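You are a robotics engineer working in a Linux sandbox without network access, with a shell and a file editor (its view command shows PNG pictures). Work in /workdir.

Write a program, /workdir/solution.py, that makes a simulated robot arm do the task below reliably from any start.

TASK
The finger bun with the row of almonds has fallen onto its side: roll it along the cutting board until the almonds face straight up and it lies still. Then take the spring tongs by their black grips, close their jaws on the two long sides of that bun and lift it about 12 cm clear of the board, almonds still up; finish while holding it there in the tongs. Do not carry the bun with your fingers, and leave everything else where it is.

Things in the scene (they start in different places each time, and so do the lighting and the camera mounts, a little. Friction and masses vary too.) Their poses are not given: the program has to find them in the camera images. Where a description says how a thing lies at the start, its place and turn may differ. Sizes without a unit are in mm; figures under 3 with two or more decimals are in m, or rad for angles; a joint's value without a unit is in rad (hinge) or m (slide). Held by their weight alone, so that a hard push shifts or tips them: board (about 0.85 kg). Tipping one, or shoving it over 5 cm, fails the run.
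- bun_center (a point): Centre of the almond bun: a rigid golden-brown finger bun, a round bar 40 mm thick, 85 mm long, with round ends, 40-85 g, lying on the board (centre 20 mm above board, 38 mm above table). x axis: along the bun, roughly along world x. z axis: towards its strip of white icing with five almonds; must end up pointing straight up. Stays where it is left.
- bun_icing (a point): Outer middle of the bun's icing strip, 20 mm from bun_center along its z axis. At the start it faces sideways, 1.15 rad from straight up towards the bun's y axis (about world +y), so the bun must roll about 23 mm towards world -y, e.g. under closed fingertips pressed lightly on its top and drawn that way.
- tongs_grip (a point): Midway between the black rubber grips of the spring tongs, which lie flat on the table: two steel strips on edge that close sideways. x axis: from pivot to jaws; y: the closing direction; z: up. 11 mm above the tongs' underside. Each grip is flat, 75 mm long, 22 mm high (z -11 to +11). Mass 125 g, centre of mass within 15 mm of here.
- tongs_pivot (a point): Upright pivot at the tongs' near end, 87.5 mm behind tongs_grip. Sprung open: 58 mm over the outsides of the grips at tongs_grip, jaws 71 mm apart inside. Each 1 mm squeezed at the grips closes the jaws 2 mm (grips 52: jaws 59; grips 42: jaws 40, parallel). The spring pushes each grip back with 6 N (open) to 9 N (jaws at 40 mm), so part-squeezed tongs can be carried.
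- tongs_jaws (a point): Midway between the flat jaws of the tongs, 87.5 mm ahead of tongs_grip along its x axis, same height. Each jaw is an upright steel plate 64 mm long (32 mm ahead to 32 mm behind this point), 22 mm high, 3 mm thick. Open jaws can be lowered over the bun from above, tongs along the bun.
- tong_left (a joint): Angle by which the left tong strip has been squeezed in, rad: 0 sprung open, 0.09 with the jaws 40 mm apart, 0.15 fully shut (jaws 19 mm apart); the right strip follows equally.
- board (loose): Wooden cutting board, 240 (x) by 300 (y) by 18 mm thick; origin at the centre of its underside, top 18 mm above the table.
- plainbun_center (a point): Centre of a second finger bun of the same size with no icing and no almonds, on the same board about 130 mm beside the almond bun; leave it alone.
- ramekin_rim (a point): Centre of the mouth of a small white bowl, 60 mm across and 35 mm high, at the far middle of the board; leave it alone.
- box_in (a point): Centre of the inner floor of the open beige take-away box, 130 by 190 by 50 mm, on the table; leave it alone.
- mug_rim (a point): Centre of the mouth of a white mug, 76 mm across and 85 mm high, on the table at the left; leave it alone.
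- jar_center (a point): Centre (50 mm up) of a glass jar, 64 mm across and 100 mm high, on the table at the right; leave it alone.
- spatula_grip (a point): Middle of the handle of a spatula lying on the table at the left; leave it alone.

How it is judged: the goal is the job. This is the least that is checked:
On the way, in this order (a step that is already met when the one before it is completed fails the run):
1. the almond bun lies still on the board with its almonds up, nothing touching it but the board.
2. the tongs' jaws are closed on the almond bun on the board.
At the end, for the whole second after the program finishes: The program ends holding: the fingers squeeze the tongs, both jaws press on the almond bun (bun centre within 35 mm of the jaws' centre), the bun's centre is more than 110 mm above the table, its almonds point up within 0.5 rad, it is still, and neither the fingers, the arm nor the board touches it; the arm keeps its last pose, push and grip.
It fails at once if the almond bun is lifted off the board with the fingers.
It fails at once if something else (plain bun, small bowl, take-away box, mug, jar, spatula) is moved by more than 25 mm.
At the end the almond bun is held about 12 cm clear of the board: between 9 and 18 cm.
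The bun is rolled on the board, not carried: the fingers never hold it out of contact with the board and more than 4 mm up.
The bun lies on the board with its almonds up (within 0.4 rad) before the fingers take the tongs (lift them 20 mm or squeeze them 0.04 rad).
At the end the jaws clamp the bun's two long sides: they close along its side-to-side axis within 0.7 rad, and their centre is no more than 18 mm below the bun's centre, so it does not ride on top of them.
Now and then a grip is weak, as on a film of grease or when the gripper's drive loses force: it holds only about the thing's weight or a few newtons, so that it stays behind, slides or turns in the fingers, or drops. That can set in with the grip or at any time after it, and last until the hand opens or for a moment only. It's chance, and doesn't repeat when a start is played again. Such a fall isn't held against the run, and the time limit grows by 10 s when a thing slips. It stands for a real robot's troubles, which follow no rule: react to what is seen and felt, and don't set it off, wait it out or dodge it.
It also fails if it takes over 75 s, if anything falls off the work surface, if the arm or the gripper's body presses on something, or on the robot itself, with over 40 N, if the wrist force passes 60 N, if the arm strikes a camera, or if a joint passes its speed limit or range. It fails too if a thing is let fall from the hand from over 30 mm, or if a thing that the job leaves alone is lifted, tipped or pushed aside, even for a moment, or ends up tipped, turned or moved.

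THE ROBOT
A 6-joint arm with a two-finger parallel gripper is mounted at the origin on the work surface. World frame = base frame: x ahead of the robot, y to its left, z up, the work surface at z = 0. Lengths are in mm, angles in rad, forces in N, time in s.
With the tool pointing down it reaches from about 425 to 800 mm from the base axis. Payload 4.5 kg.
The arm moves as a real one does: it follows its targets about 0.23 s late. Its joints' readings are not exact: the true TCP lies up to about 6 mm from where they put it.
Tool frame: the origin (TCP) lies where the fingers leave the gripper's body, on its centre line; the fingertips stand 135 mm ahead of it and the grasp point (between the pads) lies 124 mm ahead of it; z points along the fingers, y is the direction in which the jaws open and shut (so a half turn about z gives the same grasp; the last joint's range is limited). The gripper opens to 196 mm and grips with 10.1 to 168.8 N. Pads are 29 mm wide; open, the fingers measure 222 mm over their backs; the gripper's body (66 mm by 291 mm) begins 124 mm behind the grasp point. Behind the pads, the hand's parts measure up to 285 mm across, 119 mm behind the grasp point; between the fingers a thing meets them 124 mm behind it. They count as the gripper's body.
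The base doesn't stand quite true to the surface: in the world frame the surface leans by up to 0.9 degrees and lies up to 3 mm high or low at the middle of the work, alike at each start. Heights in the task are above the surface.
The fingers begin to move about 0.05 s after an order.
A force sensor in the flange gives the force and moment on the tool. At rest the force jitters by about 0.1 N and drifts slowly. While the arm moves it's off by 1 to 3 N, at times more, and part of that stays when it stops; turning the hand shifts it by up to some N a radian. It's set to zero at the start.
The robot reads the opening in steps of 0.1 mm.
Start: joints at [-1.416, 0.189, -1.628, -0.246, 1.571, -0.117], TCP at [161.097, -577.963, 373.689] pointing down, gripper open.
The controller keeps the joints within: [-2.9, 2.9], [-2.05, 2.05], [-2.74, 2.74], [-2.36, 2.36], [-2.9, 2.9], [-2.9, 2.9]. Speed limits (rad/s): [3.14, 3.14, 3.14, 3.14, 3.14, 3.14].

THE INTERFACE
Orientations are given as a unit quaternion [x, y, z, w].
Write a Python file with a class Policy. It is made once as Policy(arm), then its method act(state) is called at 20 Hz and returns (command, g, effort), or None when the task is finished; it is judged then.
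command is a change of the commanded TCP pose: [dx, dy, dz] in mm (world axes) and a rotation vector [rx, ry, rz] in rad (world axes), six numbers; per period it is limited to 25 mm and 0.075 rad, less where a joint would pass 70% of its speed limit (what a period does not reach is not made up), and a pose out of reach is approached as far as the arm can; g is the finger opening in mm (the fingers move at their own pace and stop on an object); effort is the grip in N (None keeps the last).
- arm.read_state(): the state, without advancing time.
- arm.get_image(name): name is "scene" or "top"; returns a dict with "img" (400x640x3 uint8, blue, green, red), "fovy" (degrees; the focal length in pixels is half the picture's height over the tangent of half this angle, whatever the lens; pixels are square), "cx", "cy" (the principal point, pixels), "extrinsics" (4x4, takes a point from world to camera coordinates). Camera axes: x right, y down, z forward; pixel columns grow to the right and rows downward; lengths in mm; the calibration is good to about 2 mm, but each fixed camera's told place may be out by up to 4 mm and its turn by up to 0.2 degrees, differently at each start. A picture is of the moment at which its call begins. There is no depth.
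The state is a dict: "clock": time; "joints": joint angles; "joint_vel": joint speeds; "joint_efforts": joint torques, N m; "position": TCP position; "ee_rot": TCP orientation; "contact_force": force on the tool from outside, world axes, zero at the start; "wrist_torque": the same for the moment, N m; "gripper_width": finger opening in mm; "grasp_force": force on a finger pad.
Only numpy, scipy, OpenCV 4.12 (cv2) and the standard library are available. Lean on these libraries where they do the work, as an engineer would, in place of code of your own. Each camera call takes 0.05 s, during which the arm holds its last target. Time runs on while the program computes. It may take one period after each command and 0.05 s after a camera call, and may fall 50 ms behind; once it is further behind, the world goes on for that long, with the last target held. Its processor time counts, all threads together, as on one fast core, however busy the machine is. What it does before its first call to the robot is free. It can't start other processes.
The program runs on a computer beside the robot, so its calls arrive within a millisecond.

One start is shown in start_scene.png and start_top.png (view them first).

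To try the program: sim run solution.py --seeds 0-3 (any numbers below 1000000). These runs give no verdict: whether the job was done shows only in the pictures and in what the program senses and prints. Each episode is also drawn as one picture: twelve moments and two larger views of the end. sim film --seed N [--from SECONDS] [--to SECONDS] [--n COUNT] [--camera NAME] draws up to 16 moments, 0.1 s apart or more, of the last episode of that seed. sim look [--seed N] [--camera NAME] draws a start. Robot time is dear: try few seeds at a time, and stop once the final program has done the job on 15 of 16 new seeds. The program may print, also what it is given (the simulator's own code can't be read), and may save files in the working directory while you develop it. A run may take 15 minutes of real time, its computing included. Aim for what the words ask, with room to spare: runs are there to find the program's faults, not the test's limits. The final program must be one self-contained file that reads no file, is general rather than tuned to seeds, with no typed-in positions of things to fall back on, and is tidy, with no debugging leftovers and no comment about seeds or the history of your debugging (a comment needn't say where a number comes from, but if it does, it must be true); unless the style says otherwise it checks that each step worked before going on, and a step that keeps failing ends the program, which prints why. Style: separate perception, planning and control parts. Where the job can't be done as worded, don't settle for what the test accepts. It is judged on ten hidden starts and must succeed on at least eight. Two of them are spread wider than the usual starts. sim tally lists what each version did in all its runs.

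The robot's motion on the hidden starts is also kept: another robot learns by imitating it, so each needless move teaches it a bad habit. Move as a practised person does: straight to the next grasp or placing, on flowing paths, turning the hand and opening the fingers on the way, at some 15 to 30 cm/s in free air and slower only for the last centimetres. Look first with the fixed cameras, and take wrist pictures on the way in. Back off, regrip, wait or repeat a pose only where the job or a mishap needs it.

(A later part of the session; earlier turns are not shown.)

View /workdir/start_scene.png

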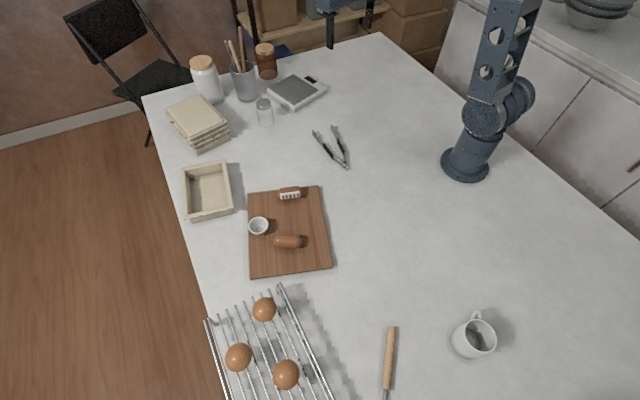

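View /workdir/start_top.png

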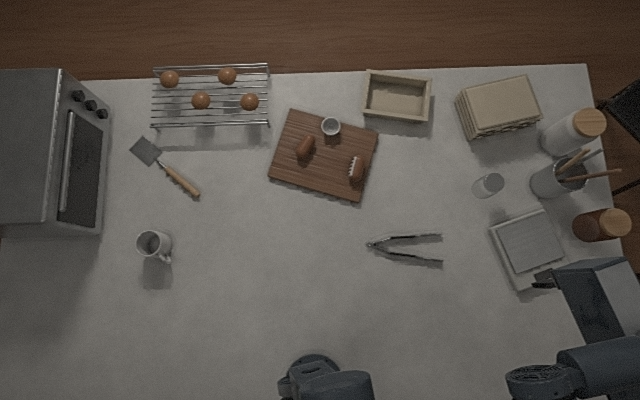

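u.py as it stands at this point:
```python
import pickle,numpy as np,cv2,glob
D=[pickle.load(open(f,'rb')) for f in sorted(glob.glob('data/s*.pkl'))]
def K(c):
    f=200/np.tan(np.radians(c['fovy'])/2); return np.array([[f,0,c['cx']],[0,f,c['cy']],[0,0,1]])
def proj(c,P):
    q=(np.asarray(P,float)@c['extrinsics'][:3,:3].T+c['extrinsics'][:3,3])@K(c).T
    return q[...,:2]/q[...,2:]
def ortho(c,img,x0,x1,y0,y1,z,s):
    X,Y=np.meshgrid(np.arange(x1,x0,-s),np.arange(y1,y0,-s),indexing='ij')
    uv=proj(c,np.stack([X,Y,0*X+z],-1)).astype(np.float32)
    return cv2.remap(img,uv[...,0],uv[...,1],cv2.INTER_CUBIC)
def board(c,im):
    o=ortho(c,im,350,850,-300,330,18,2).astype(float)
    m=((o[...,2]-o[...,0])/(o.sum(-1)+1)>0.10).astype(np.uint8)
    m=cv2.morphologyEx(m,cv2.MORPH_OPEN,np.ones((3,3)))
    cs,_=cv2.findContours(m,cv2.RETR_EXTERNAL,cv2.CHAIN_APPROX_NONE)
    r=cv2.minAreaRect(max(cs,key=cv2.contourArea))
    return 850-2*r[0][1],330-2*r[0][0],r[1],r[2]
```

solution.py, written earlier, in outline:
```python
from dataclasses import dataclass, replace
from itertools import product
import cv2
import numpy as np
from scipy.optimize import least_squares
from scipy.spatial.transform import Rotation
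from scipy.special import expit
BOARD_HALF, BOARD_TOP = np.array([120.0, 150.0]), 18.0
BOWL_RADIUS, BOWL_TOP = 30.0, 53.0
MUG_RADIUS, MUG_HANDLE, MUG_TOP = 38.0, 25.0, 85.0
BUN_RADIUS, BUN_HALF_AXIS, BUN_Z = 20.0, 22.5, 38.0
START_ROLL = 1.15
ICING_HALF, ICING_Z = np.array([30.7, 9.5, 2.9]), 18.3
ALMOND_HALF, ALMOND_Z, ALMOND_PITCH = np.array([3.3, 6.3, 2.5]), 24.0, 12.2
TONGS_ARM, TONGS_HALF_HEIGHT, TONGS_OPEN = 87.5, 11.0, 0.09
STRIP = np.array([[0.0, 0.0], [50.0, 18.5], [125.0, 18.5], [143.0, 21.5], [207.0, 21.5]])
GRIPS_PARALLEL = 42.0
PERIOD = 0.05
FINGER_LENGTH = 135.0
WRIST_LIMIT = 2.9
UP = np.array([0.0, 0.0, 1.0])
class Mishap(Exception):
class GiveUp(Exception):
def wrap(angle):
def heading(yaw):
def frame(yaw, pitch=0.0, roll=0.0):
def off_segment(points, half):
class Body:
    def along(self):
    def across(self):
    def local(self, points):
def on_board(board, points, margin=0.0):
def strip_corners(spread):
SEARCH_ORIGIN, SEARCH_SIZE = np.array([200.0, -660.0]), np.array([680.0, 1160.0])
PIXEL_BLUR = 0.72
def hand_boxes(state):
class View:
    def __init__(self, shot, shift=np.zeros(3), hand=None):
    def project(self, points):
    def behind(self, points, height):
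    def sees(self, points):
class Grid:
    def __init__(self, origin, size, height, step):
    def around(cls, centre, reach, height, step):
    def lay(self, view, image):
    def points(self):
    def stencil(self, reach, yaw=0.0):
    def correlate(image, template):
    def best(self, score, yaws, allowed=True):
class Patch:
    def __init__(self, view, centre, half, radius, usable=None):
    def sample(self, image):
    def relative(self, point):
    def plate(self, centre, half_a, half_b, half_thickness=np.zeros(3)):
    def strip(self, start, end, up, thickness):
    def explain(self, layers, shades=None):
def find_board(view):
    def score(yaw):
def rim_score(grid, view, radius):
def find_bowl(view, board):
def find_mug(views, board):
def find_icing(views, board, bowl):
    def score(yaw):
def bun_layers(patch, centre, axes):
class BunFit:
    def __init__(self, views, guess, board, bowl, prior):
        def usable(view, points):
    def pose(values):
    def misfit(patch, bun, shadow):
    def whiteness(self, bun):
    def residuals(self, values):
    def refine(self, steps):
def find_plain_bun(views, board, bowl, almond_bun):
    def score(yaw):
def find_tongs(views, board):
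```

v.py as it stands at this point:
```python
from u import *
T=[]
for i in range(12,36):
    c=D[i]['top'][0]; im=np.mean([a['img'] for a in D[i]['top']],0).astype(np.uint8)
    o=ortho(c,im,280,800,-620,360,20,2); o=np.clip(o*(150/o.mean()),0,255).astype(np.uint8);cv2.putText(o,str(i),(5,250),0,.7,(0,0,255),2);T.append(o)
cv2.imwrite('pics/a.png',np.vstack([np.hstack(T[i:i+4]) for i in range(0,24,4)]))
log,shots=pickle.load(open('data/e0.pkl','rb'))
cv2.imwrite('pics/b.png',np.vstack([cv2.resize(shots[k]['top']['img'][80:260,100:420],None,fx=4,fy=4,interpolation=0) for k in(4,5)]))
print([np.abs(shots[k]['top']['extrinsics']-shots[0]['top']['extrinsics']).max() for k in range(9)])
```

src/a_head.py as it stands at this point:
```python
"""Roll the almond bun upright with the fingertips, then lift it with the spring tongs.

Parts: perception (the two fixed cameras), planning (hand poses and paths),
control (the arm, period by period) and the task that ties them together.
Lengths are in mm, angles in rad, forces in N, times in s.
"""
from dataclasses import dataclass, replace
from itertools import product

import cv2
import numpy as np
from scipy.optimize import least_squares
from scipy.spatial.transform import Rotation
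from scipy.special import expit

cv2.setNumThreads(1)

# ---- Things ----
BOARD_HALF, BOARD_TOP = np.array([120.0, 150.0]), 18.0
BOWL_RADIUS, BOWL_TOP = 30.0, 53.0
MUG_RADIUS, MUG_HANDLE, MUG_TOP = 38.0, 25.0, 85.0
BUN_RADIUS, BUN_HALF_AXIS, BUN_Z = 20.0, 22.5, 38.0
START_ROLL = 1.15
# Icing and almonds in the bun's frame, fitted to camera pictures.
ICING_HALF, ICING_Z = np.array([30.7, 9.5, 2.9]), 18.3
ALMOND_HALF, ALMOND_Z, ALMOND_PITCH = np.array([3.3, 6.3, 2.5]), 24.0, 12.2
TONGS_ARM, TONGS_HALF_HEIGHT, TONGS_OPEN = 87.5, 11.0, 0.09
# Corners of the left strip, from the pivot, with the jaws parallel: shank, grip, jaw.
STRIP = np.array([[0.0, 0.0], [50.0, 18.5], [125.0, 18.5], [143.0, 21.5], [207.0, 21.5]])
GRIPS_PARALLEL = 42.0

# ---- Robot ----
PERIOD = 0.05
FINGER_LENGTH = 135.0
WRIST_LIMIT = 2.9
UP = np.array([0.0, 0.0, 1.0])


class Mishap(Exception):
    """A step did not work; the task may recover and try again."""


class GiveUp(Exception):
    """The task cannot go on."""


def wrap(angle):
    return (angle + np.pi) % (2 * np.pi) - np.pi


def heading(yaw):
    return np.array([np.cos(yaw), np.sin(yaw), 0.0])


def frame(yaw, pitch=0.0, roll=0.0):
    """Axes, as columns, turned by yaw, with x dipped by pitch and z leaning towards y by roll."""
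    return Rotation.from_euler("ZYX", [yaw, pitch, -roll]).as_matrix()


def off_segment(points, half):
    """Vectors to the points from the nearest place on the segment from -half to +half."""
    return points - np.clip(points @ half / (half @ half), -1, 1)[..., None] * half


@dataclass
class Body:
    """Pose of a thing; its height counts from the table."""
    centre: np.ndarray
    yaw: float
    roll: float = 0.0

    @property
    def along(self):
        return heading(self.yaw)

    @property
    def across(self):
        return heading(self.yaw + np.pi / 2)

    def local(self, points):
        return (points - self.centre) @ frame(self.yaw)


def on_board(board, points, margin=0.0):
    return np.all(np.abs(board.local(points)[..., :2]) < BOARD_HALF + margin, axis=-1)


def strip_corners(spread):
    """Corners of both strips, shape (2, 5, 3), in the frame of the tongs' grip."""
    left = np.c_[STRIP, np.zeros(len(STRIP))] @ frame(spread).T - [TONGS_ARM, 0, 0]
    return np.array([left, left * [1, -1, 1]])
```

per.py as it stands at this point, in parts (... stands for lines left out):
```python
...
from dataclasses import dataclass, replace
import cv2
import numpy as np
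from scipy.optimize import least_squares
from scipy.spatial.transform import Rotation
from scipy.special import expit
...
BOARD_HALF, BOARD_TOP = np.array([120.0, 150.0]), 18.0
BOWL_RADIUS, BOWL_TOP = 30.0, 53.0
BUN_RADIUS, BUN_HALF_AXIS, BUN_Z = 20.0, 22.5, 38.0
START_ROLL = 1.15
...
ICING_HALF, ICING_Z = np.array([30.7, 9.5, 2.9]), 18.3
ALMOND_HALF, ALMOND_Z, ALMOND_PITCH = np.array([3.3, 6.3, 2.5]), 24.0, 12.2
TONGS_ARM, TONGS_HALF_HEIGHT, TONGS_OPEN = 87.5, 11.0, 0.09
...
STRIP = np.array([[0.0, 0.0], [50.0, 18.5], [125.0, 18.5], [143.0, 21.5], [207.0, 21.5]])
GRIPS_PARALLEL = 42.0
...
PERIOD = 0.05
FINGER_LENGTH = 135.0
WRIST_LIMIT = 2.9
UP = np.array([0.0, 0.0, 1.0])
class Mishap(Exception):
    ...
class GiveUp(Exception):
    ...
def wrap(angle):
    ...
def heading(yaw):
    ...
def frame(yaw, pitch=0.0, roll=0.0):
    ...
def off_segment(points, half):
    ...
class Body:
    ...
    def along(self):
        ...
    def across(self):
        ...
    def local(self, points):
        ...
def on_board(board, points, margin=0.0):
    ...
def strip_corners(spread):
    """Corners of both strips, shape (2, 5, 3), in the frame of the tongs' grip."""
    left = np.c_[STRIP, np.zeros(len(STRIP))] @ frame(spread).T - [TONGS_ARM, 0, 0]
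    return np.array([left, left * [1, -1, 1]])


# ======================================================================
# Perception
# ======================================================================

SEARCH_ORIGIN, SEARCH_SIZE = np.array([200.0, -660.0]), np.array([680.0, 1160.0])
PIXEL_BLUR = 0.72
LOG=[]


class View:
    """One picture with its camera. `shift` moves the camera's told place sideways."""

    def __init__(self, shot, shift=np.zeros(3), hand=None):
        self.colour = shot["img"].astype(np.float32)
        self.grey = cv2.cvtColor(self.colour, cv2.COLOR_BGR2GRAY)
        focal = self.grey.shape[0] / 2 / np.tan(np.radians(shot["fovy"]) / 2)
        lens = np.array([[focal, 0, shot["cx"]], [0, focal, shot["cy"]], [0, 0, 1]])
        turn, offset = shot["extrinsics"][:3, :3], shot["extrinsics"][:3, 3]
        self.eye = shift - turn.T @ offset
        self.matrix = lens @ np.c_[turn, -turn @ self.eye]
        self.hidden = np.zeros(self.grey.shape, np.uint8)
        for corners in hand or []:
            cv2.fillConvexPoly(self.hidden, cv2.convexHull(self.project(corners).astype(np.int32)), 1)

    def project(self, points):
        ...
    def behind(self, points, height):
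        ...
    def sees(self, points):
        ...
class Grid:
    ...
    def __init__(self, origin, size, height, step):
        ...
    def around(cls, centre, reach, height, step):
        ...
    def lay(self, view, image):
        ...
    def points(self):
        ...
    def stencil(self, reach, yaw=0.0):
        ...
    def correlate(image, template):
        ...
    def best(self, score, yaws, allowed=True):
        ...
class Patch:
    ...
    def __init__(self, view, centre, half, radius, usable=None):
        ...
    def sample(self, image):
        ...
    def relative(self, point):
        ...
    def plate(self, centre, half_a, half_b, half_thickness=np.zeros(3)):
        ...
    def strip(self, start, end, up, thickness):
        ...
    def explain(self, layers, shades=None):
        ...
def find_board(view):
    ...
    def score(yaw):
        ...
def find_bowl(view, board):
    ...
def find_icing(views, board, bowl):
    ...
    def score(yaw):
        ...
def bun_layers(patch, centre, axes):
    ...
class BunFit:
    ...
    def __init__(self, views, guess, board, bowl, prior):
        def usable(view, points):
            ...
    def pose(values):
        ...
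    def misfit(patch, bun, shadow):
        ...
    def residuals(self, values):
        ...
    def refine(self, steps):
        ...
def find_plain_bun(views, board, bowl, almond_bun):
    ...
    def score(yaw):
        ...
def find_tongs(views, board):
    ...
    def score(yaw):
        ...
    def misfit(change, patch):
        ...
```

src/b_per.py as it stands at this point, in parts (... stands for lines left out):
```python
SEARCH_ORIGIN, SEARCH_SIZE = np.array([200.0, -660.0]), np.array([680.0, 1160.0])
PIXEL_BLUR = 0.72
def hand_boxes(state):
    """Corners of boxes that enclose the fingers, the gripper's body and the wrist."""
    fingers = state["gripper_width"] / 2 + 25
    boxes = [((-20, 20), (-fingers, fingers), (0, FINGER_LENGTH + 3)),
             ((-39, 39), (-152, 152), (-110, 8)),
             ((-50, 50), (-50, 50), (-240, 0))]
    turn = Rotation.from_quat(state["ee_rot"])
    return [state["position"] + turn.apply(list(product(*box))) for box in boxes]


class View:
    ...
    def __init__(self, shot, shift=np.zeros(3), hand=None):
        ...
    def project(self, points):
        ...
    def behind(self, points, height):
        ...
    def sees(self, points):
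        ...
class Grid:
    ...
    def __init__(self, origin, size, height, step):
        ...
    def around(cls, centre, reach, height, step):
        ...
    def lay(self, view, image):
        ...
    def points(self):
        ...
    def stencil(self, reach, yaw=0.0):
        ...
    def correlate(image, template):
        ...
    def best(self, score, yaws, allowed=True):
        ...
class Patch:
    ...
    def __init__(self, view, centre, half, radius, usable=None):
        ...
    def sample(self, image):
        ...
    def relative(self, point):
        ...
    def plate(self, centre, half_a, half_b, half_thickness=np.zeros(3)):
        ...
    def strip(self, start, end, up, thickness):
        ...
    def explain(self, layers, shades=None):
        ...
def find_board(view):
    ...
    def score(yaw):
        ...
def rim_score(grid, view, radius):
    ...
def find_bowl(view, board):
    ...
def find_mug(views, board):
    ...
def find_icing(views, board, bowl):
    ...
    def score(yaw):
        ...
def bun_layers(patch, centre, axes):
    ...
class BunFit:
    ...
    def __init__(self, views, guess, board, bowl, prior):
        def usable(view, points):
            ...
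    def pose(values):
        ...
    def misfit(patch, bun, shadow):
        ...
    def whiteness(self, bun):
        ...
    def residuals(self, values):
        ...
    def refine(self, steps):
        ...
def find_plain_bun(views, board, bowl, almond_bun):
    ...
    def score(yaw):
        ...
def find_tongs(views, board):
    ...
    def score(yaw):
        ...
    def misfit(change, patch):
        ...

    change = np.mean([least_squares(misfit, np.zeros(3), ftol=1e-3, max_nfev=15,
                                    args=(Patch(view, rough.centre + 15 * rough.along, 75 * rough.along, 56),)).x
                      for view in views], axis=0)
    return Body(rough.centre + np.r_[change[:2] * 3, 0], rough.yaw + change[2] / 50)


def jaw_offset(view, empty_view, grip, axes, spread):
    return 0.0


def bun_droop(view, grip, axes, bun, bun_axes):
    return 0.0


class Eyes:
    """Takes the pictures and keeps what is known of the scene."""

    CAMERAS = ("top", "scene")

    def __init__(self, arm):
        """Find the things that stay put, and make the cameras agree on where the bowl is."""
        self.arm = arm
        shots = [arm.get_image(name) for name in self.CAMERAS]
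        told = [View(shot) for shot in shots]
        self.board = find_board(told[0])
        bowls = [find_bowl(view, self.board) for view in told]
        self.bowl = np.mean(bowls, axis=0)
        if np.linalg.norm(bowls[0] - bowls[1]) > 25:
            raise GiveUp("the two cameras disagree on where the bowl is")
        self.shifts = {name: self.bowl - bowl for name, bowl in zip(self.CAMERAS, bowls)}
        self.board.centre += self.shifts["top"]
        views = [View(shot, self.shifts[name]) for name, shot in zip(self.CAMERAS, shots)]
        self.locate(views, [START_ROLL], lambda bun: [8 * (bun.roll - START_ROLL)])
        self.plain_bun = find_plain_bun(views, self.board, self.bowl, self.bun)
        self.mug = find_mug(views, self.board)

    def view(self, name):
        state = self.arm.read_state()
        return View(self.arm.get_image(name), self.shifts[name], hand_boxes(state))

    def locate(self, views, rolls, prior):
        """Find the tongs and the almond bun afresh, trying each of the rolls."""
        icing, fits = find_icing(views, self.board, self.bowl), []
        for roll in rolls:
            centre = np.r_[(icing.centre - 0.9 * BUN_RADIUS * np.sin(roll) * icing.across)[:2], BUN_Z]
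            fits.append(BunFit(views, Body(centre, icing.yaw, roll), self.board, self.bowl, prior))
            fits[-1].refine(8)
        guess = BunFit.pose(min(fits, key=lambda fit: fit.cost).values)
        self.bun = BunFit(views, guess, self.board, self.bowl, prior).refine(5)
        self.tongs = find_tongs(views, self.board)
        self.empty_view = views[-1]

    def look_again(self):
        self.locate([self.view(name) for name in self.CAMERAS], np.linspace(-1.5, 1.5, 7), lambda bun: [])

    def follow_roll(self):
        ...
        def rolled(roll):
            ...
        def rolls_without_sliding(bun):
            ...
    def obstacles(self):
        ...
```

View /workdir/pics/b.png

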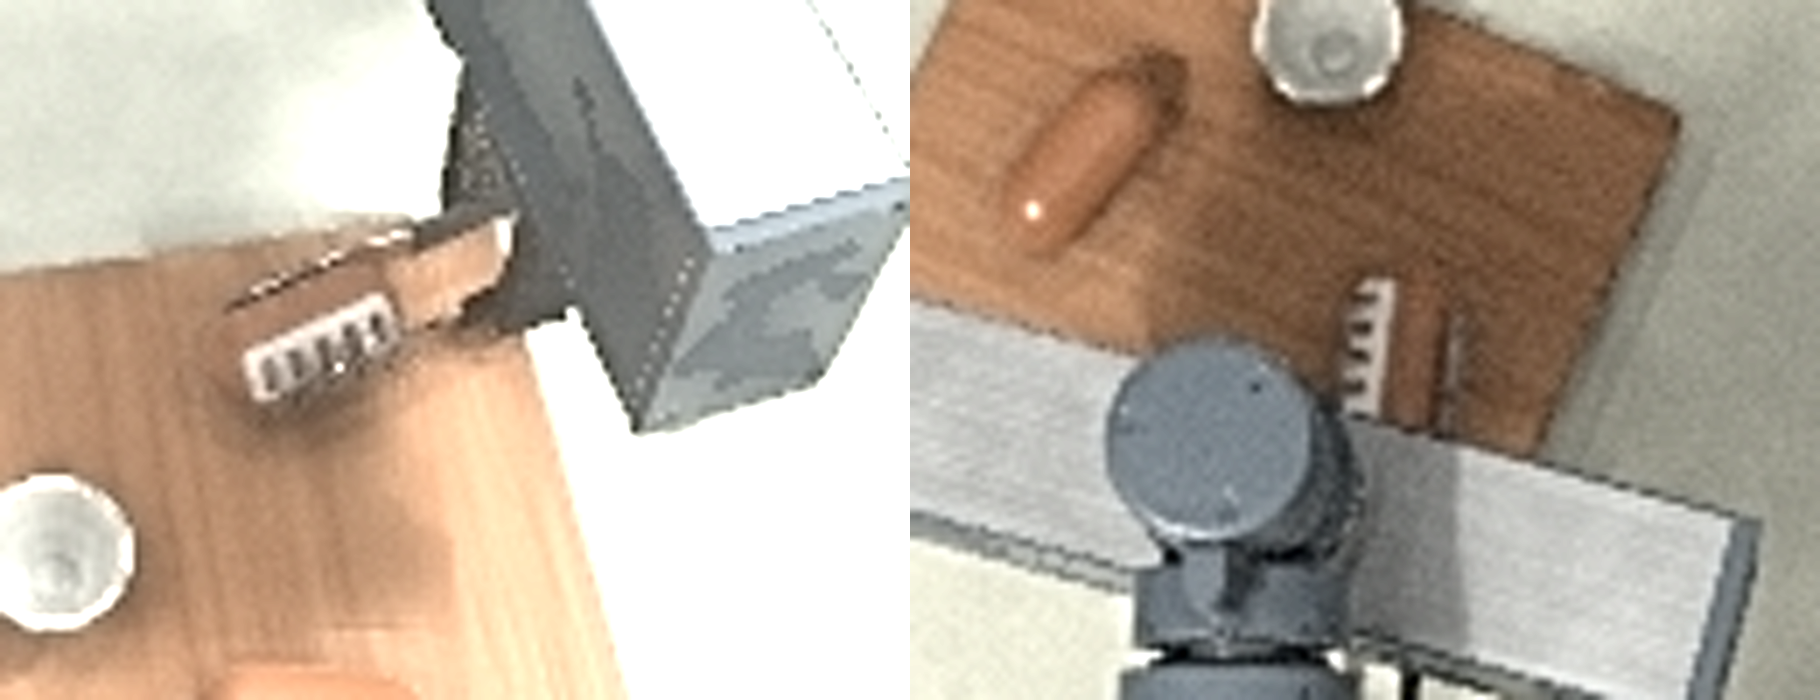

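```bash
cd /workdir; cat > ov.py <<'E'
import pickle,sys,numpy as np,cv2
from solution import *
T=[]
for f in sys.argv[1:]:
  r=pickle.load(open(f,'rb'))
  for name,k,a,res in r['calls']:
    n,st,im=r['shots'][k];v=View(im,r['shifts'][n]);grip,axes=a[:2]
    C=strip_corners(spread_at(st['gripper_width']))
    u,w=np.round(v.project(grip+axes[:,0]*65)).astype(int);S=6
    o=cv2.resize(im['img'][w-40:w+40,u-40:u+40],None,fx=S,fy=S,interpolation=cv2.INTER_CUBIC);o=cv2.convertScaleAbs(o,alpha=1.2)
    for side in C:
      for z in(11,-11):
        for q in v.project(grip+(side+[0,0,z])@axes.T)[2:]:
          cv2.circle(o,tuple(((q-[u-40,w-40]+.5)*S).astype(int)),3,(0,255,0) if z>0 else(255,0,0),-1)
    cv2.putText(o,f[-8:-4],(5,20),0,.6,(0,255,255),1);T.append(o)
while len(T)%4:T.append(T[0]*0)
cv2.imwrite('pics/a.png',np.vstack([np.hstack(T[i:i+4]) for i in range(0,len(T),4)]))
E
python3 ov.py data/r_*
```

View /workdir/pics/a.png

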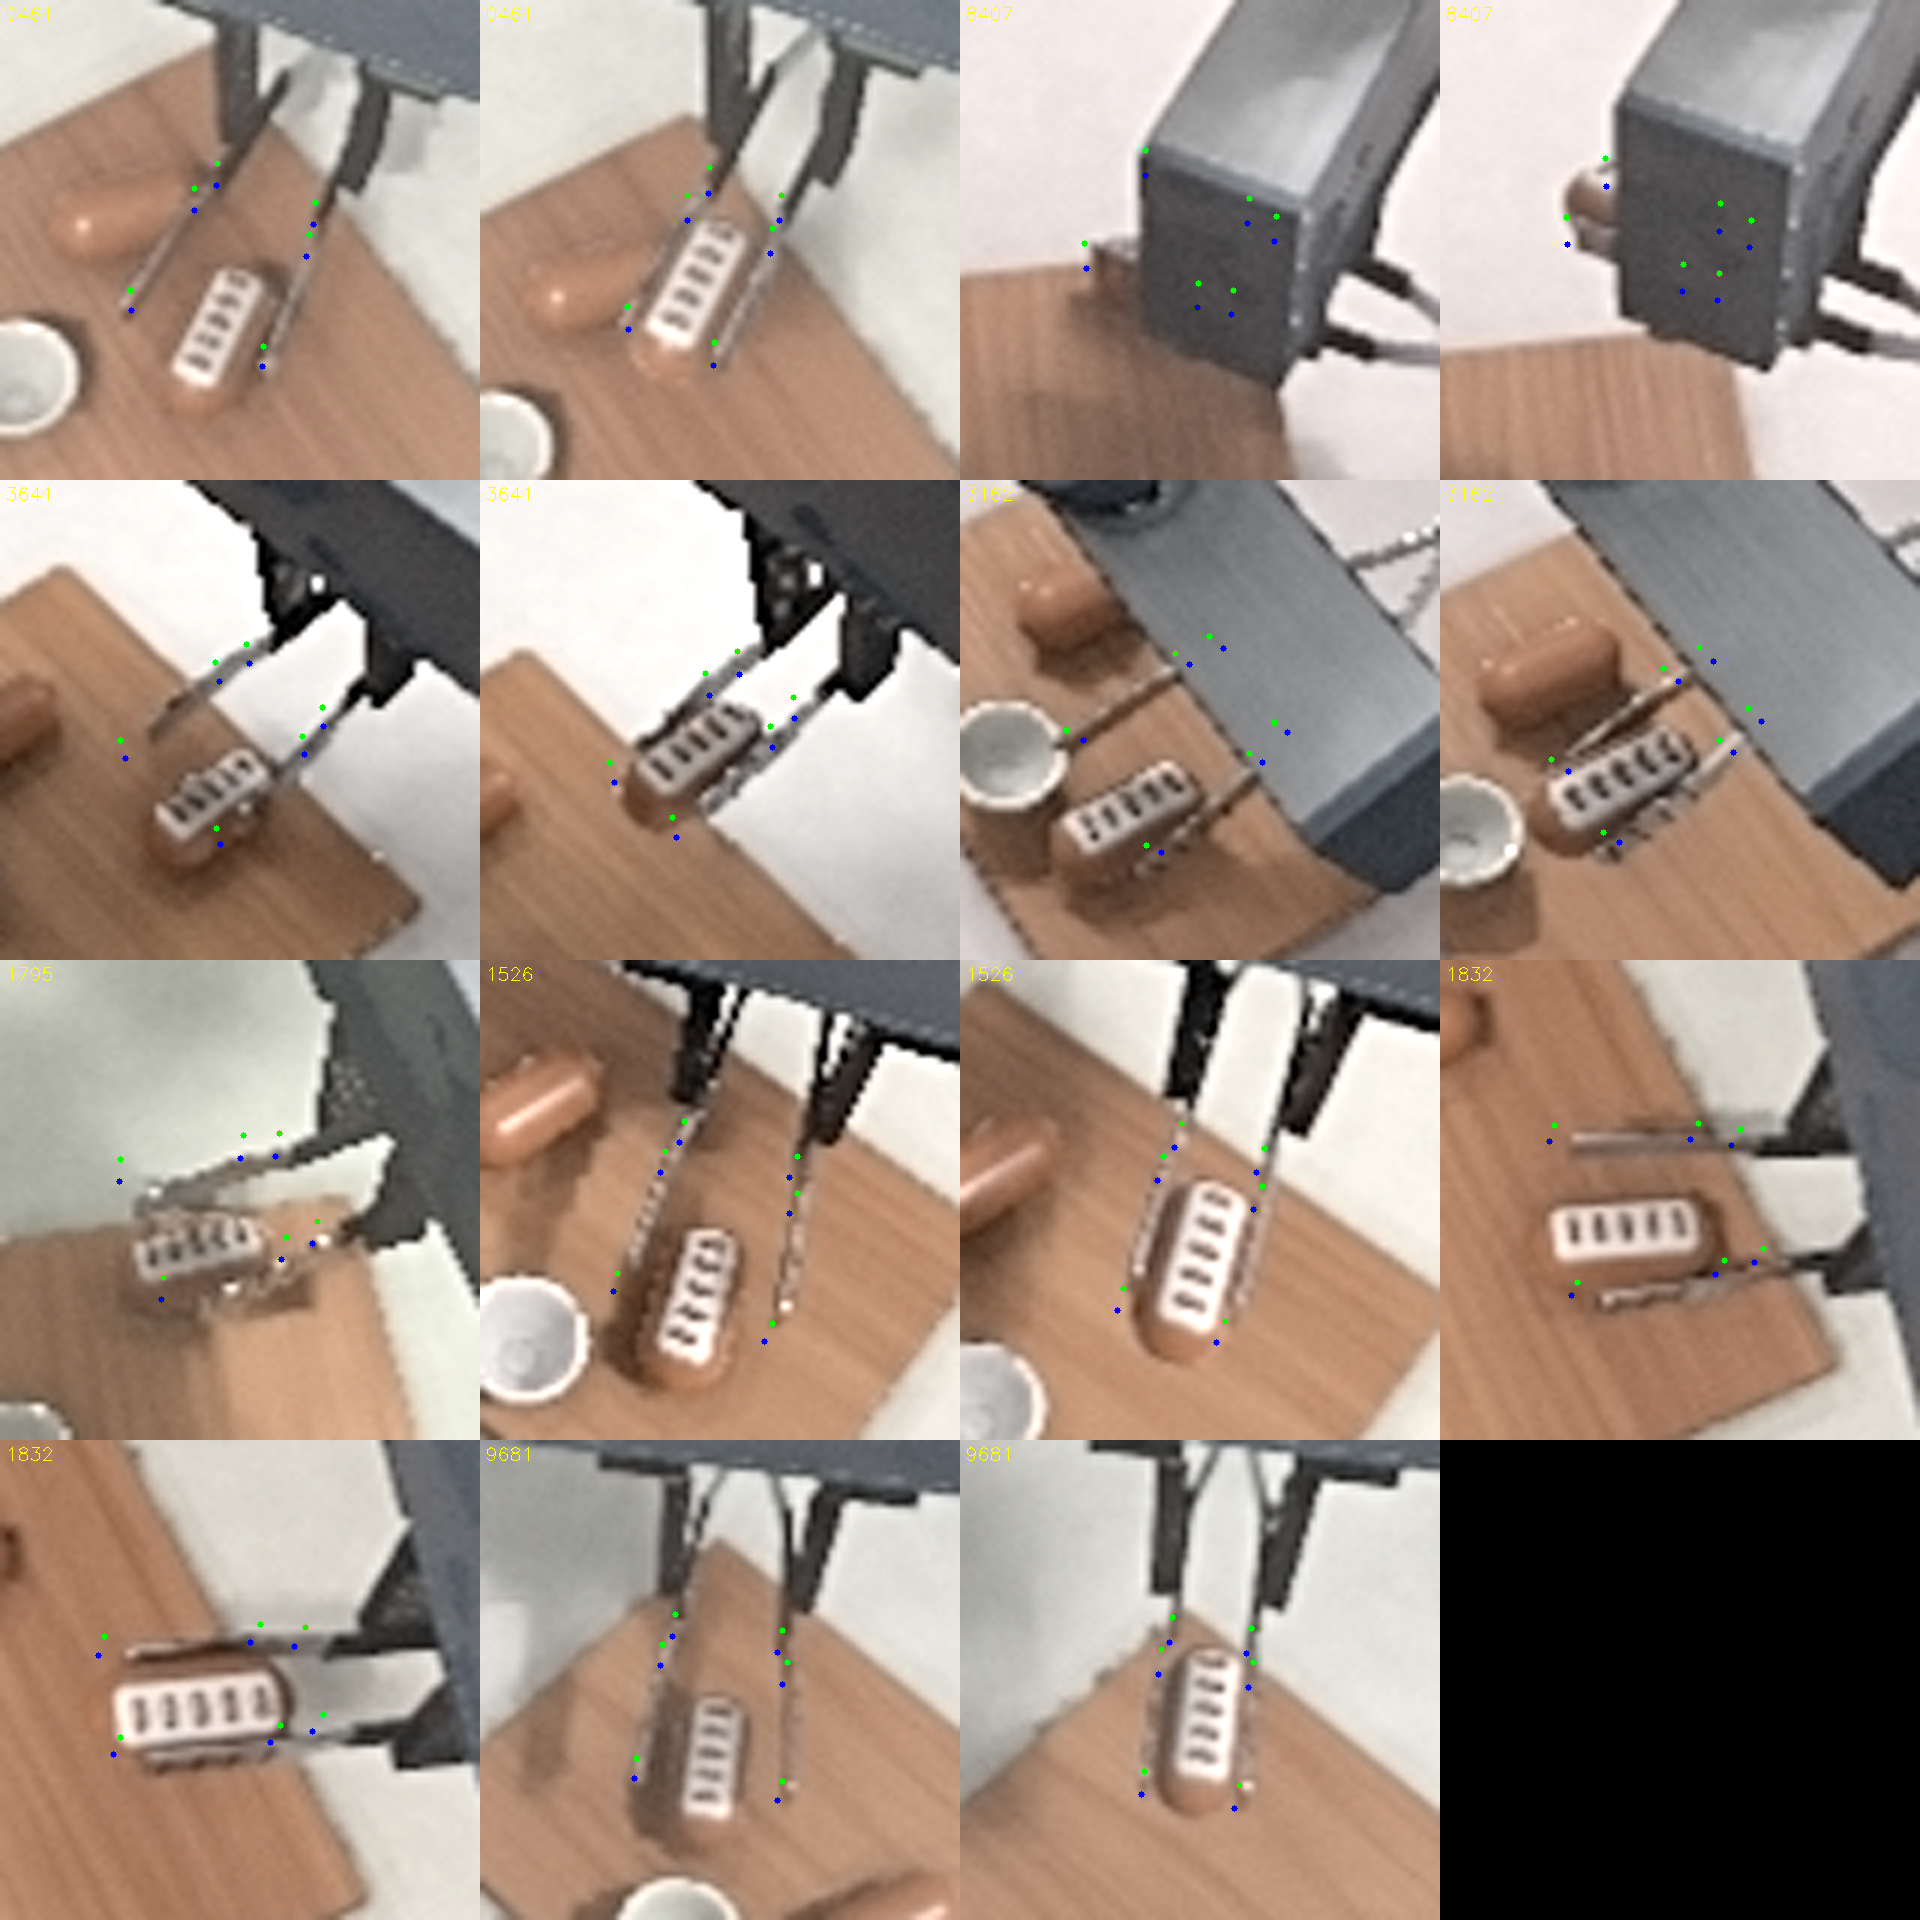

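```bash
cd /workdir; python3 - <<'E'
import pickle,glob,numpy as np
A=[]
for f in sorted(glob.glob('data/r_*')):
    r=pickle.load(open(f,'rb'));A.append(r['table']);b=r['bun0'];c=b['centre']+11.5*np.array([-np.sin(b['yaw']),np.cos(b['yaw']),0]);A.append([*c[:2],r['table_z']])
A=np.array(A);M=np.c_[A[:,:2],np.ones(len(A))];x=np.linalg.lstsq(M,A[:,2],rcond=None)[0];print(x,np.round(M@x-A[:,2],1))
s=open('src/a_head.py').read()
s=s.replace("UP = np","PAD_WIDTH = 29.0\n# The table's height in the base frame, a * x + b * y + c, measured by touch.\nTABLE_PLANE = np.array([%.4f, %.4f, %.1f])\nUP = np"%tuple(x))
s=s.replace('''def off_segment''','''def table_height(point):
    return TABLE_PLANE[:2] @ point[:2] + TABLE_PLANE[2]


def off_segment''')
open('src/a_head.py','w').write(s)
s=open('src/b_per.py').read()
s=s.replace('''        self.eye = shift - turn.T @ offset
        self.matrix = lens @ np.c_[turn, -turn @ self.eye]
''','''        eye = -turn.T @ offset
        self.eye = eye - UP * table_height(eye) + shift
        to_base = np.eye(3) + np.outer(UP, [*TABLE_PLANE[:2], 0])
        self.matrix = lens @ turn @ to_base @ np.c_[np.eye(3), -self.eye]
''').replace('''"""One picture with its camera. `shift` moves the camera's told place sideways."""''','''"""One picture with its camera, for points whose heights count from the table.

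    `shift` corrects the camera's told place; `hand` is boxes round the hand, which hide what is behind them.
    """''').replace("hand=None","hand=()").replace("in hand or []","in hand")
s=s.replace('''    turn = Rotation.from_quat(state["ee_rot"])
    return [state["position"] + turn''','''    turn, origin = Rotation.from_quat(state["ee_rot"]), state["position"] - UP * table_height(state["position"])
    return [origin + turn''')
a=s.index('def jaw_offset');b=s.index('class Eyes')
s=s[:a]+'''def jaw_offset(view, empty_view, grip, axes, spread):
    """How far the held tongs' jaws are to the left of where they should be, or None if the picture does not tell.

    `empty_view` shows the same place without the tongs.
    """
    corners = strip_corners(spread)
    ends = grip + (corners[:, 3:] + [[[-8, 0, 0], [-8, 0, 0]]]) @ axes.T
    if min(view.sees(np.linspace(*jaw, 8)) for jaw in ends) < 0.5:
        return None
    patch = Patch(view, ends.mean(axis=(0, 1)), axes[:, 0] * 15, 64)
    lighting = cv2.medianBlur(np.uint8(np.clip(128 * view.grey / (empty_view.grey + 1), 0, 255)), 11) / 128
    seen, ground = patch.sample(view.colour), patch.sample(empty_view.colour * np.float32(lighting[..., None]))
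    change = np.log((seen + 10) / (ground + 10))
    change = np.c_[change.mean(axis=1), 3 * (change[:, 0] - change[:, 2])]
    knots = np.linspace(ends[:, 0], ends[:, 1], 3, axis=1)

    def evidence(offset):
        pieces = np.array([patch.strip(a + offset * axes[:, 1], b + offset * axes[:, 1], axes[:, 2], 3)
                           for jaw in knots for a, b in zip(jaw, jaw[1:])])
        return np.sum(np.linalg.norm(pieces @ change, axis=1) / np.sqrt(np.square(pieces).sum(axis=1) + 1))

    offsets = np.arange(-20.0, 20.1, 1.0)
    scores = np.array([evidence(offset) for offset in offsets])
    best = offsets[scores.argmax()]
    DBG.append(scores)
    return best if scores.max() > 1.4 * scores[np.abs(offsets - best) > 10].max() else None


def icing_shift(view, empty_view, bun, lift):
    """How far the icing appears from where a straight lift would put it: infinite if gone, None if hidden."""
    icing = bun.centre + frame(bun.yaw, roll=bun.roll)[:, 2] * BUN_RADIUS
    if view.sees(icing + UP * lift + np.outer(np.linspace(-1, 1, 11), bun.along * ICING_HALF[0])) < 0.8:
        return None
    before, after = Grid.around(icing, 40, icing[2], 1.0), Grid.around(icing, 65, icing[2] + lift, 1.0)
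    strip = np.all(np.abs(bun.local(before.points() - icing + bun.centre)[..., :2]) < ICING_HALF[:2] + 4, axis=-1)
    pictures = [cv2.GaussianBlur(grid.lay(v, v.colour[..., 0].copy()), (0, 0), 1.5)
                for grid, v in ((after, view), (before, empty_view))]
    _, match, _, cell = cv2.minMaxLoc(cv2.matchTemplate(*pictures, cv2.TM_CCOEFF_NORMED, mask=np.float32(strip)))
    DBG.append((match, np.subtract(cell, 25)))
    return np.hypot(*np.subtract(cell, 25)) if match > 0.4 else np.inf


DBG=[]
'''+s[b:]
open('src/b_per.py','w').write(s)
E
cat src/a_head.py src/b_per.py > per.py
cat > t3.py <<'E'
import pickle,sys,numpy as np,cv2,time
from per import *
from solution import spread_at
np.set_printoptions(precision=2,suppress=True,linewidth=220)
T=[];P=[]
for f in sys.argv[1:]:
  r=pickle.load(open(f,'rb'));S=r['shots']
  class A:
    def get_image(s,n):s.k+=1;return S[s.k-1][2]
    def read_state(s):return S[s.k][1]
  a=A();a.k=0;e=Eyes(a);b0=e.bun
  for _ in e.follow_roll():pass
  print(f,e.shifts['top'][:2],b0.roll.round(2),e.bun.roll.round(2),round(e.bun.yaw,2));P.append((e,b0,[View(S[k][2],e.shifts[S[k][0]]) for k in(4,5)]))
  for name,k,c,res in r['calls']:
    a.k=k;v=e.view('scene');st=S[k][1];DBG.clear();t=time.time()
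    if name=='jaw_offset':
      grip,axes=c[:2];o=jaw_offset(v,e.empty_view,grip,axes,c[2]);print('   jaw',o,round(time.time()-t,3),DBG and DBG[0][::2])
      C=strip_corners(c[2])+[0,o or 0,0]
      u,w=np.round(v.project(grip+axes[:,0]*65)).astype(int);Z=6
      im=cv2.convertScaleAbs(cv2.resize(S[k][2]['img'][w-40:w+40,u-40:u+40],None,fx=Z,fy=Z,interpolation=cv2.INTER_CUBIC),alpha=1.2)
      for side in C:
        for z in(11,-11):
          for q in v.project(grip+(side+[0,0,z])@axes.T)[2:]:
            cv2.circle(im,tuple(((q-[u-40,w-40]+.5)*Z).astype(int)),3,(0,255,0) if z>0 else(255,0,0),-1)
      cv2.putText(im,f[-8:-4]+' %s'%o,(5,20),0,.6,(0,255,255),1);T.append(im)
    else: print('   icing',icing_shift(v,e.empty_view,e.bun,120),DBG,round(time.time()-t,3))
while len(T)%4:T.append(T[0]*0)
cv2.imwrite('pics/a.png',np.vstack([np.hstack(T[i:i+4]) for i in range(0,len(T),4)]))
E
OMP_NUM_THREADS=1 python3 t3.py data/r_*
```

View /workdir/pics/a.png

```text
[ 1.50619708e-02  2.22230711e-03 -2.76863730e+00] [-0.3 -0.1 -0.2  0.5 -0.2  0.4  0.4  0.2 -0.3  0.2 -0.2 -0.5  0.2 -0.4
  0.1 -0.1]
data/r_9219290461.pkl [-1.39  3.36] 1.19 0.09 0.6
   jaw 2.0 0.032 [ 0.59  0.47  0.31  0.38  1.03  2.1   3.54  5.31  7.29  9.16 10.46 10.85 10.3   9.06  7.46  5.75  4.12  2.71  1.56  0.75  0.56]
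   icing 3.1622776601683795 [(0.9477197527885437, array([1, 3]))] 0.004
data/r_9219308407.pkl [1.72 2.49] 1.2 0.08 -1.06
   jaw None 0.0 []
   icing None [] 0.0
data/r_9219353641.pkl [4.02 4.12] 1.19 0.1 0.16
   jaw 3.0 0.031 [0.93 1.07 1.31 1.67 2.17 2.82 3.61 4.62 5.88 7.22 8.39 9.11 9.17 8.51 7.3  5.87 4.54 3.51 2.82 2.3  1.83]
   icing inf [(0.3799947500228882, array([14,  6]))] 0.004
data/r_9219373162.pkl [-1.47 -0.05] 1.18 0.04 -0.04
   jaw -1.0 0.031 [1.43 1.64 2.02 2.55 3.24 4.15 5.27 6.56 7.86 8.73 8.84 8.35 7.64 6.83 5.81 4.68 3.81 3.52 3.67 3.83 3.77]
   icing 8.246211251235321 [(0.5653972625732422, array([2, 8]))] 0.005
data/r_9219391795.pkl [-0.18  0.2 ] 1.15 -0.04 -0.26
   jaw 14.0 0.033 [1.55 1.52 1.48 1.4  1.27 1.1  0.92 0.87 1.03 1.26 1.7  2.48 3.56 4.81 6.1  7.28 8.13 8.51 8.36 7.78 7.13]
data/r_9219411526.pkl [-3.4   1.24] 1.18 0.02 0.71
   jaw 4.0 0.033 [ 2.56  2.37  1.66  0.61  0.83  1.47  2.16  3.15  4.61  6.4   8.36 10.52 11.59 10.12  6.75  3.9   3.21  2.87  2.61  2.58  2.55]
   icing 5.385164807134504 [(0.9563923478126526, array([-2,  5]))] 0.004
data/r_9219431832.pkl [-2.2  -2.08] 1.16 0.03 -0.5
   jaw 5.0 0.033 [ 0.81  0.69  0.55  0.38  0.32  0.72  1.59  3.07  5.3   8.24 11.5  14.3  15.94 16.05 14.65 12.28  9.59  7.02  4.7   2.69  1.22]
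   icing 13.038404810405298 [(0.8764089345932007, array([ 7, 11]))] 0.004
data/r_9219449681.pkl [-4.03 -0.85] 1.17 0.06 0.87
   jaw 3.0 0.031 [2.36 2.13 1.47 0.72 1.18 1.54 1.72 2.33 3.36 4.74 6.2  7.2  7.19 6.4  5.26 4.06 2.84 1.73 0.86 0.59 0.62]
   icing 3.1622776601683795 [(0.9624658823013306, array([-1,  3]))] 0.004
```

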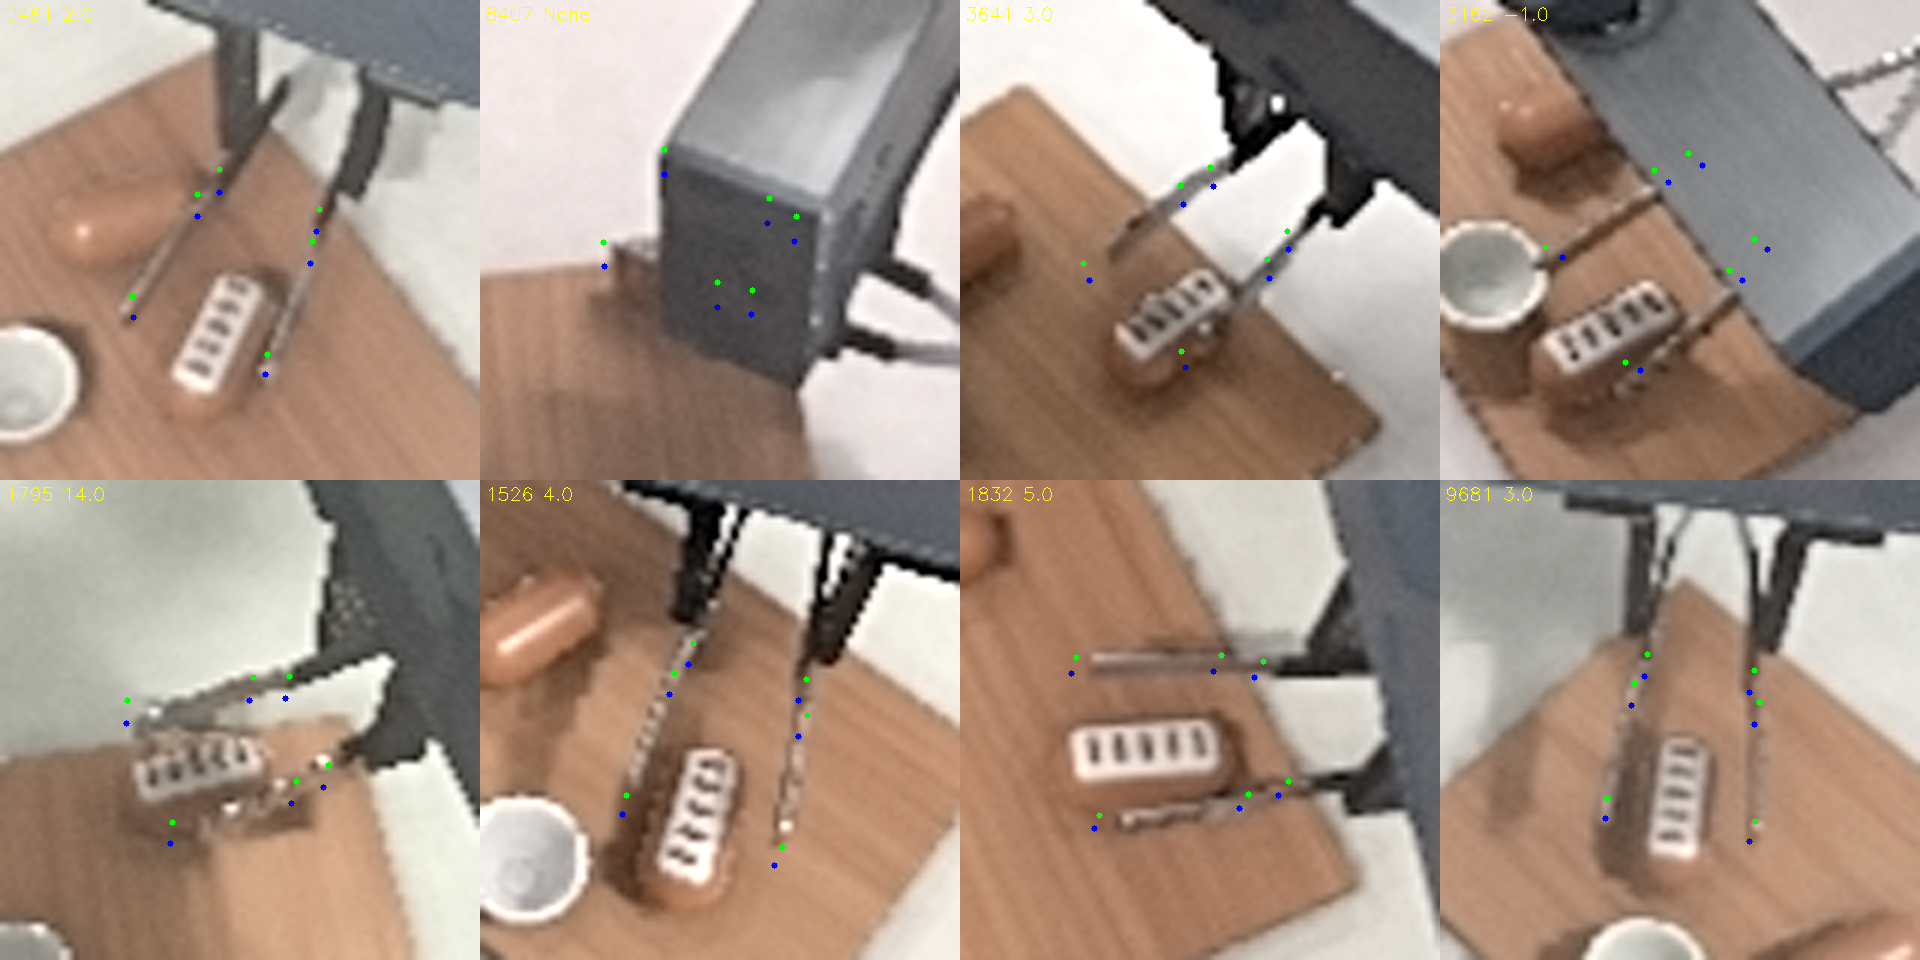

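```bash
cd /workdir; python3 - <<'E'
s=open('src/a_head.py').read()
s=s.replace("UP = np","# How much further round the base the hand is than the joints say, measured with the cameras.\nBASE_TURN = 0.0055\nUP = np",1)
open('src/a_head.py','w').write(s)
s=open('src/b_per.py').read()
s=s.replace('''shot["extrinsics"][:3, :3], shot''','''shot["extrinsics"][:3, :3] @ frame(BASE_TURN), shot''')
a=s.index('def icing_shift');b=s.index('DBG=[]')
s=s[:a]+'''def icing_rose(view, empty_view, bun, lift):
    """Whether the row of almonds shows where a straight lift would put it; None if the hand hides that place.

    A bun that has turned in the jaws, or sagged with the tongs, shows its almonds elsewhere.
    """
    icing = bun.centre + frame(bun.yaw, roll=bun.roll)[:, 2] * ALMOND_Z
    if view.sees(icing + UP * lift + np.outer(np.linspace(-1, 1, 11), bun.along * ICING_HALF[0])) < 0.8:
        return None

    def detail(grid, picture):
        shade = np.log(grid.lay(picture, picture.grey) + 1)
        return cv2.GaussianBlur(shade, (0, 0), 1.8) - cv2.GaussianBlur(shade, (0, 0), 4)

    before, after = Grid.around(icing, 40, icing[2], 1.0), Grid.around(icing, 70, icing[2] + lift, 1.0)
    strip = np.all(np.abs((before.points() - icing) @ frame(bun.yaw))[..., :2] < ICING_HALF[:2] - [0, 2], axis=-1)
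    match = cv2.matchTemplate(detail(after, view), detail(before, empty_view), cv2.TM_CCOEFF_NORMED,
                              mask=np.float32(strip))
    near = match[np.linalg.norm(after.stencil(30), axis=-1) <= 13].max()
    DBG.append((near, match.max(), np.subtract(cv2.minMaxLoc(match)[3], 30)))
    return near > max(0.45, 0.85 * match.max())


'''+s[b:]
open('src/b_per.py','w').write(s)
E
cat src/a_head.py src/b_per.py > per.py; sed -i 's/icing_shift/icing_rose/' t3.py
cat >> t3.py <<'E'
import per,os
if os.environ.get('FIT'):
  from u import D
  items=[]
  for d in D[::2]:
    class A:
        def get_image(s,n):return d[n][0]
    e=Eyes(A());vs=[View(d[n][0],e.shifts[n]) for n in e.CAMERAS]
    items.append([BunFit(vs,replace(e.bun,roll=1.15),e.board,e.bowl,lambda b:[100*(b.roll-1.15)]),None])
  for e,b0,vs in P:
    c=b0.centre+b0.across*20*(np.sin(b0.roll)-np.sin(1.15))
    items.append([BunFit(vs,e.bun,e.board,e.bowl,lambda b,c=c,b0=b0:[3*((b.centre-c)@b0.across-20*(b.roll-1.15))]),1])
  def setp(p):
    per.ICING_HALF=p[:3];per.ICING_Z=p[3];per.ALMOND_HALF=p[4:7];per.ALMOND_Z=p[7];per.ALMOND_PITCH=p[8]
  p=np.r_[ICING_HALF,ICING_Z,ALMOND_HALF,ALMOND_Z,ALMOND_PITCH]
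  for it in range(10):
    for F,_ in items:F.refine(3)
    def g(p):
        setp(p);return np.concatenate([F.residuals(F.values)*(1.5 if k else 1) for F,k in items])
    R=least_squares(g,p,max_nfev=4);p=R.x;setp(p);print(round(R.cost,2),p)
  print(np.array([F.values[3] for F,k in items]))
  for F,k in items:F.prior=lambda b:[];F.refine(10)
  print(np.array([F.values[3] for F,k in items]))
E
FIT=1 OMP_NUM_THREADS=1 python3 t3.py data/r_* | cut -c1-200 | grep -v jaw
```

```text
data/r_9219290461.pkl [-1.39  3.36] 1.19 0.09 0.59
   icing True [(np.float32(0.91403705), np.float32(0.91403705), array([0, 3]))] 0.005
data/r_9219308407.pkl [1.73 2.48] 1.2 0.08 -1.07
   icing None [] 0.0
data/r_9219353641.pkl [4.04 4.09] 1.19 0.1 0.15
   icing True [(np.float32(0.7949827), np.float32(0.7949827), array([3, 4]))] 0.004
data/r_9219373162.pkl [-1.54  0.02] 1.19 0.05 -0.05
   icing True [(np.float32(0.8785003), np.float32(0.8785003), array([2, 9]))] 0.005
data/r_9219391795.pkl [-0.18  0.19] 1.15 -0.04 -0.26
data/r_9219411526.pkl [-3.44  1.31] 1.18 0.02 0.71
   icing True [(np.float32(0.9409972), np.float32(0.9409972), array([-2,  5]))] 0.005
data/r_9219431832.pkl [-2.21 -2.07] 1.16 0.03 -0.5
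   icing True [(np.float32(0.869348), np.float32(0.9362656), array([ 8, 12]))] 0.005
data/r_9219449681.pkl [-4.04 -0.85] 1.17 0.06 0.87
   icing True [(np.float32(0.92134106), np.float32(0.92134106), array([-1,  4]))] 0.004
159.15 [31.28 10.43  1.86 18.03  3.94  6.4  -1.04 23.24 12.1 ]
153.97 [31.33 10.52  1.63 17.88  3.88  6.36  0.02 23.08 12.09]
151.88 [31.37 10.57  1.43 17.72  3.88  6.34 -0.56 22.89 12.09]
150.02 [31.43 10.62  1.2  17.46  3.86  6.32 -0.57 22.4  12.08]
148.63 [31.45 10.64  1.08 17.22  3.86  6.33 -0.41 22.1  12.08]
147.63 [31.45 10.65  1.06 17.06  3.86  6.35 -0.06 22.02 12.08]
146.99 [31.44 10.65  1.07 16.92  3.85  6.35  0.29 21.9  12.08]
146.61 [31.44 10.66  1.07 16.79  3.84  6.35 -0.11 21.8  12.08]
146.35 [31.45 10.67  1.07 16.68  3.84  6.35  0.07 21.72 12.08]
146.14 [31.45 10.67  1.08 16.58  3.84  6.36 -0.26 21.66 12.08]
[ 1.15  1.15  1.15  1.15  1.15  1.15  1.15  1.15  1.15  1.15  1.15  1.15  1.15  1.15  1.15  1.15  1.15  1.15  0.07  0.06  0.09  0.02 -0.01  0.03  0.01  0.06]
[ 1.13  1.16  1.15  1.1   1.16  1.16  1.19  1.15  1.19  1.18  1.23  1.16  1.15  1.19  1.26  1.15  1.12  1.17  0.05  0.07 -0.01  0.24 -0.11 -0.29 -0.12 -0.28]
```

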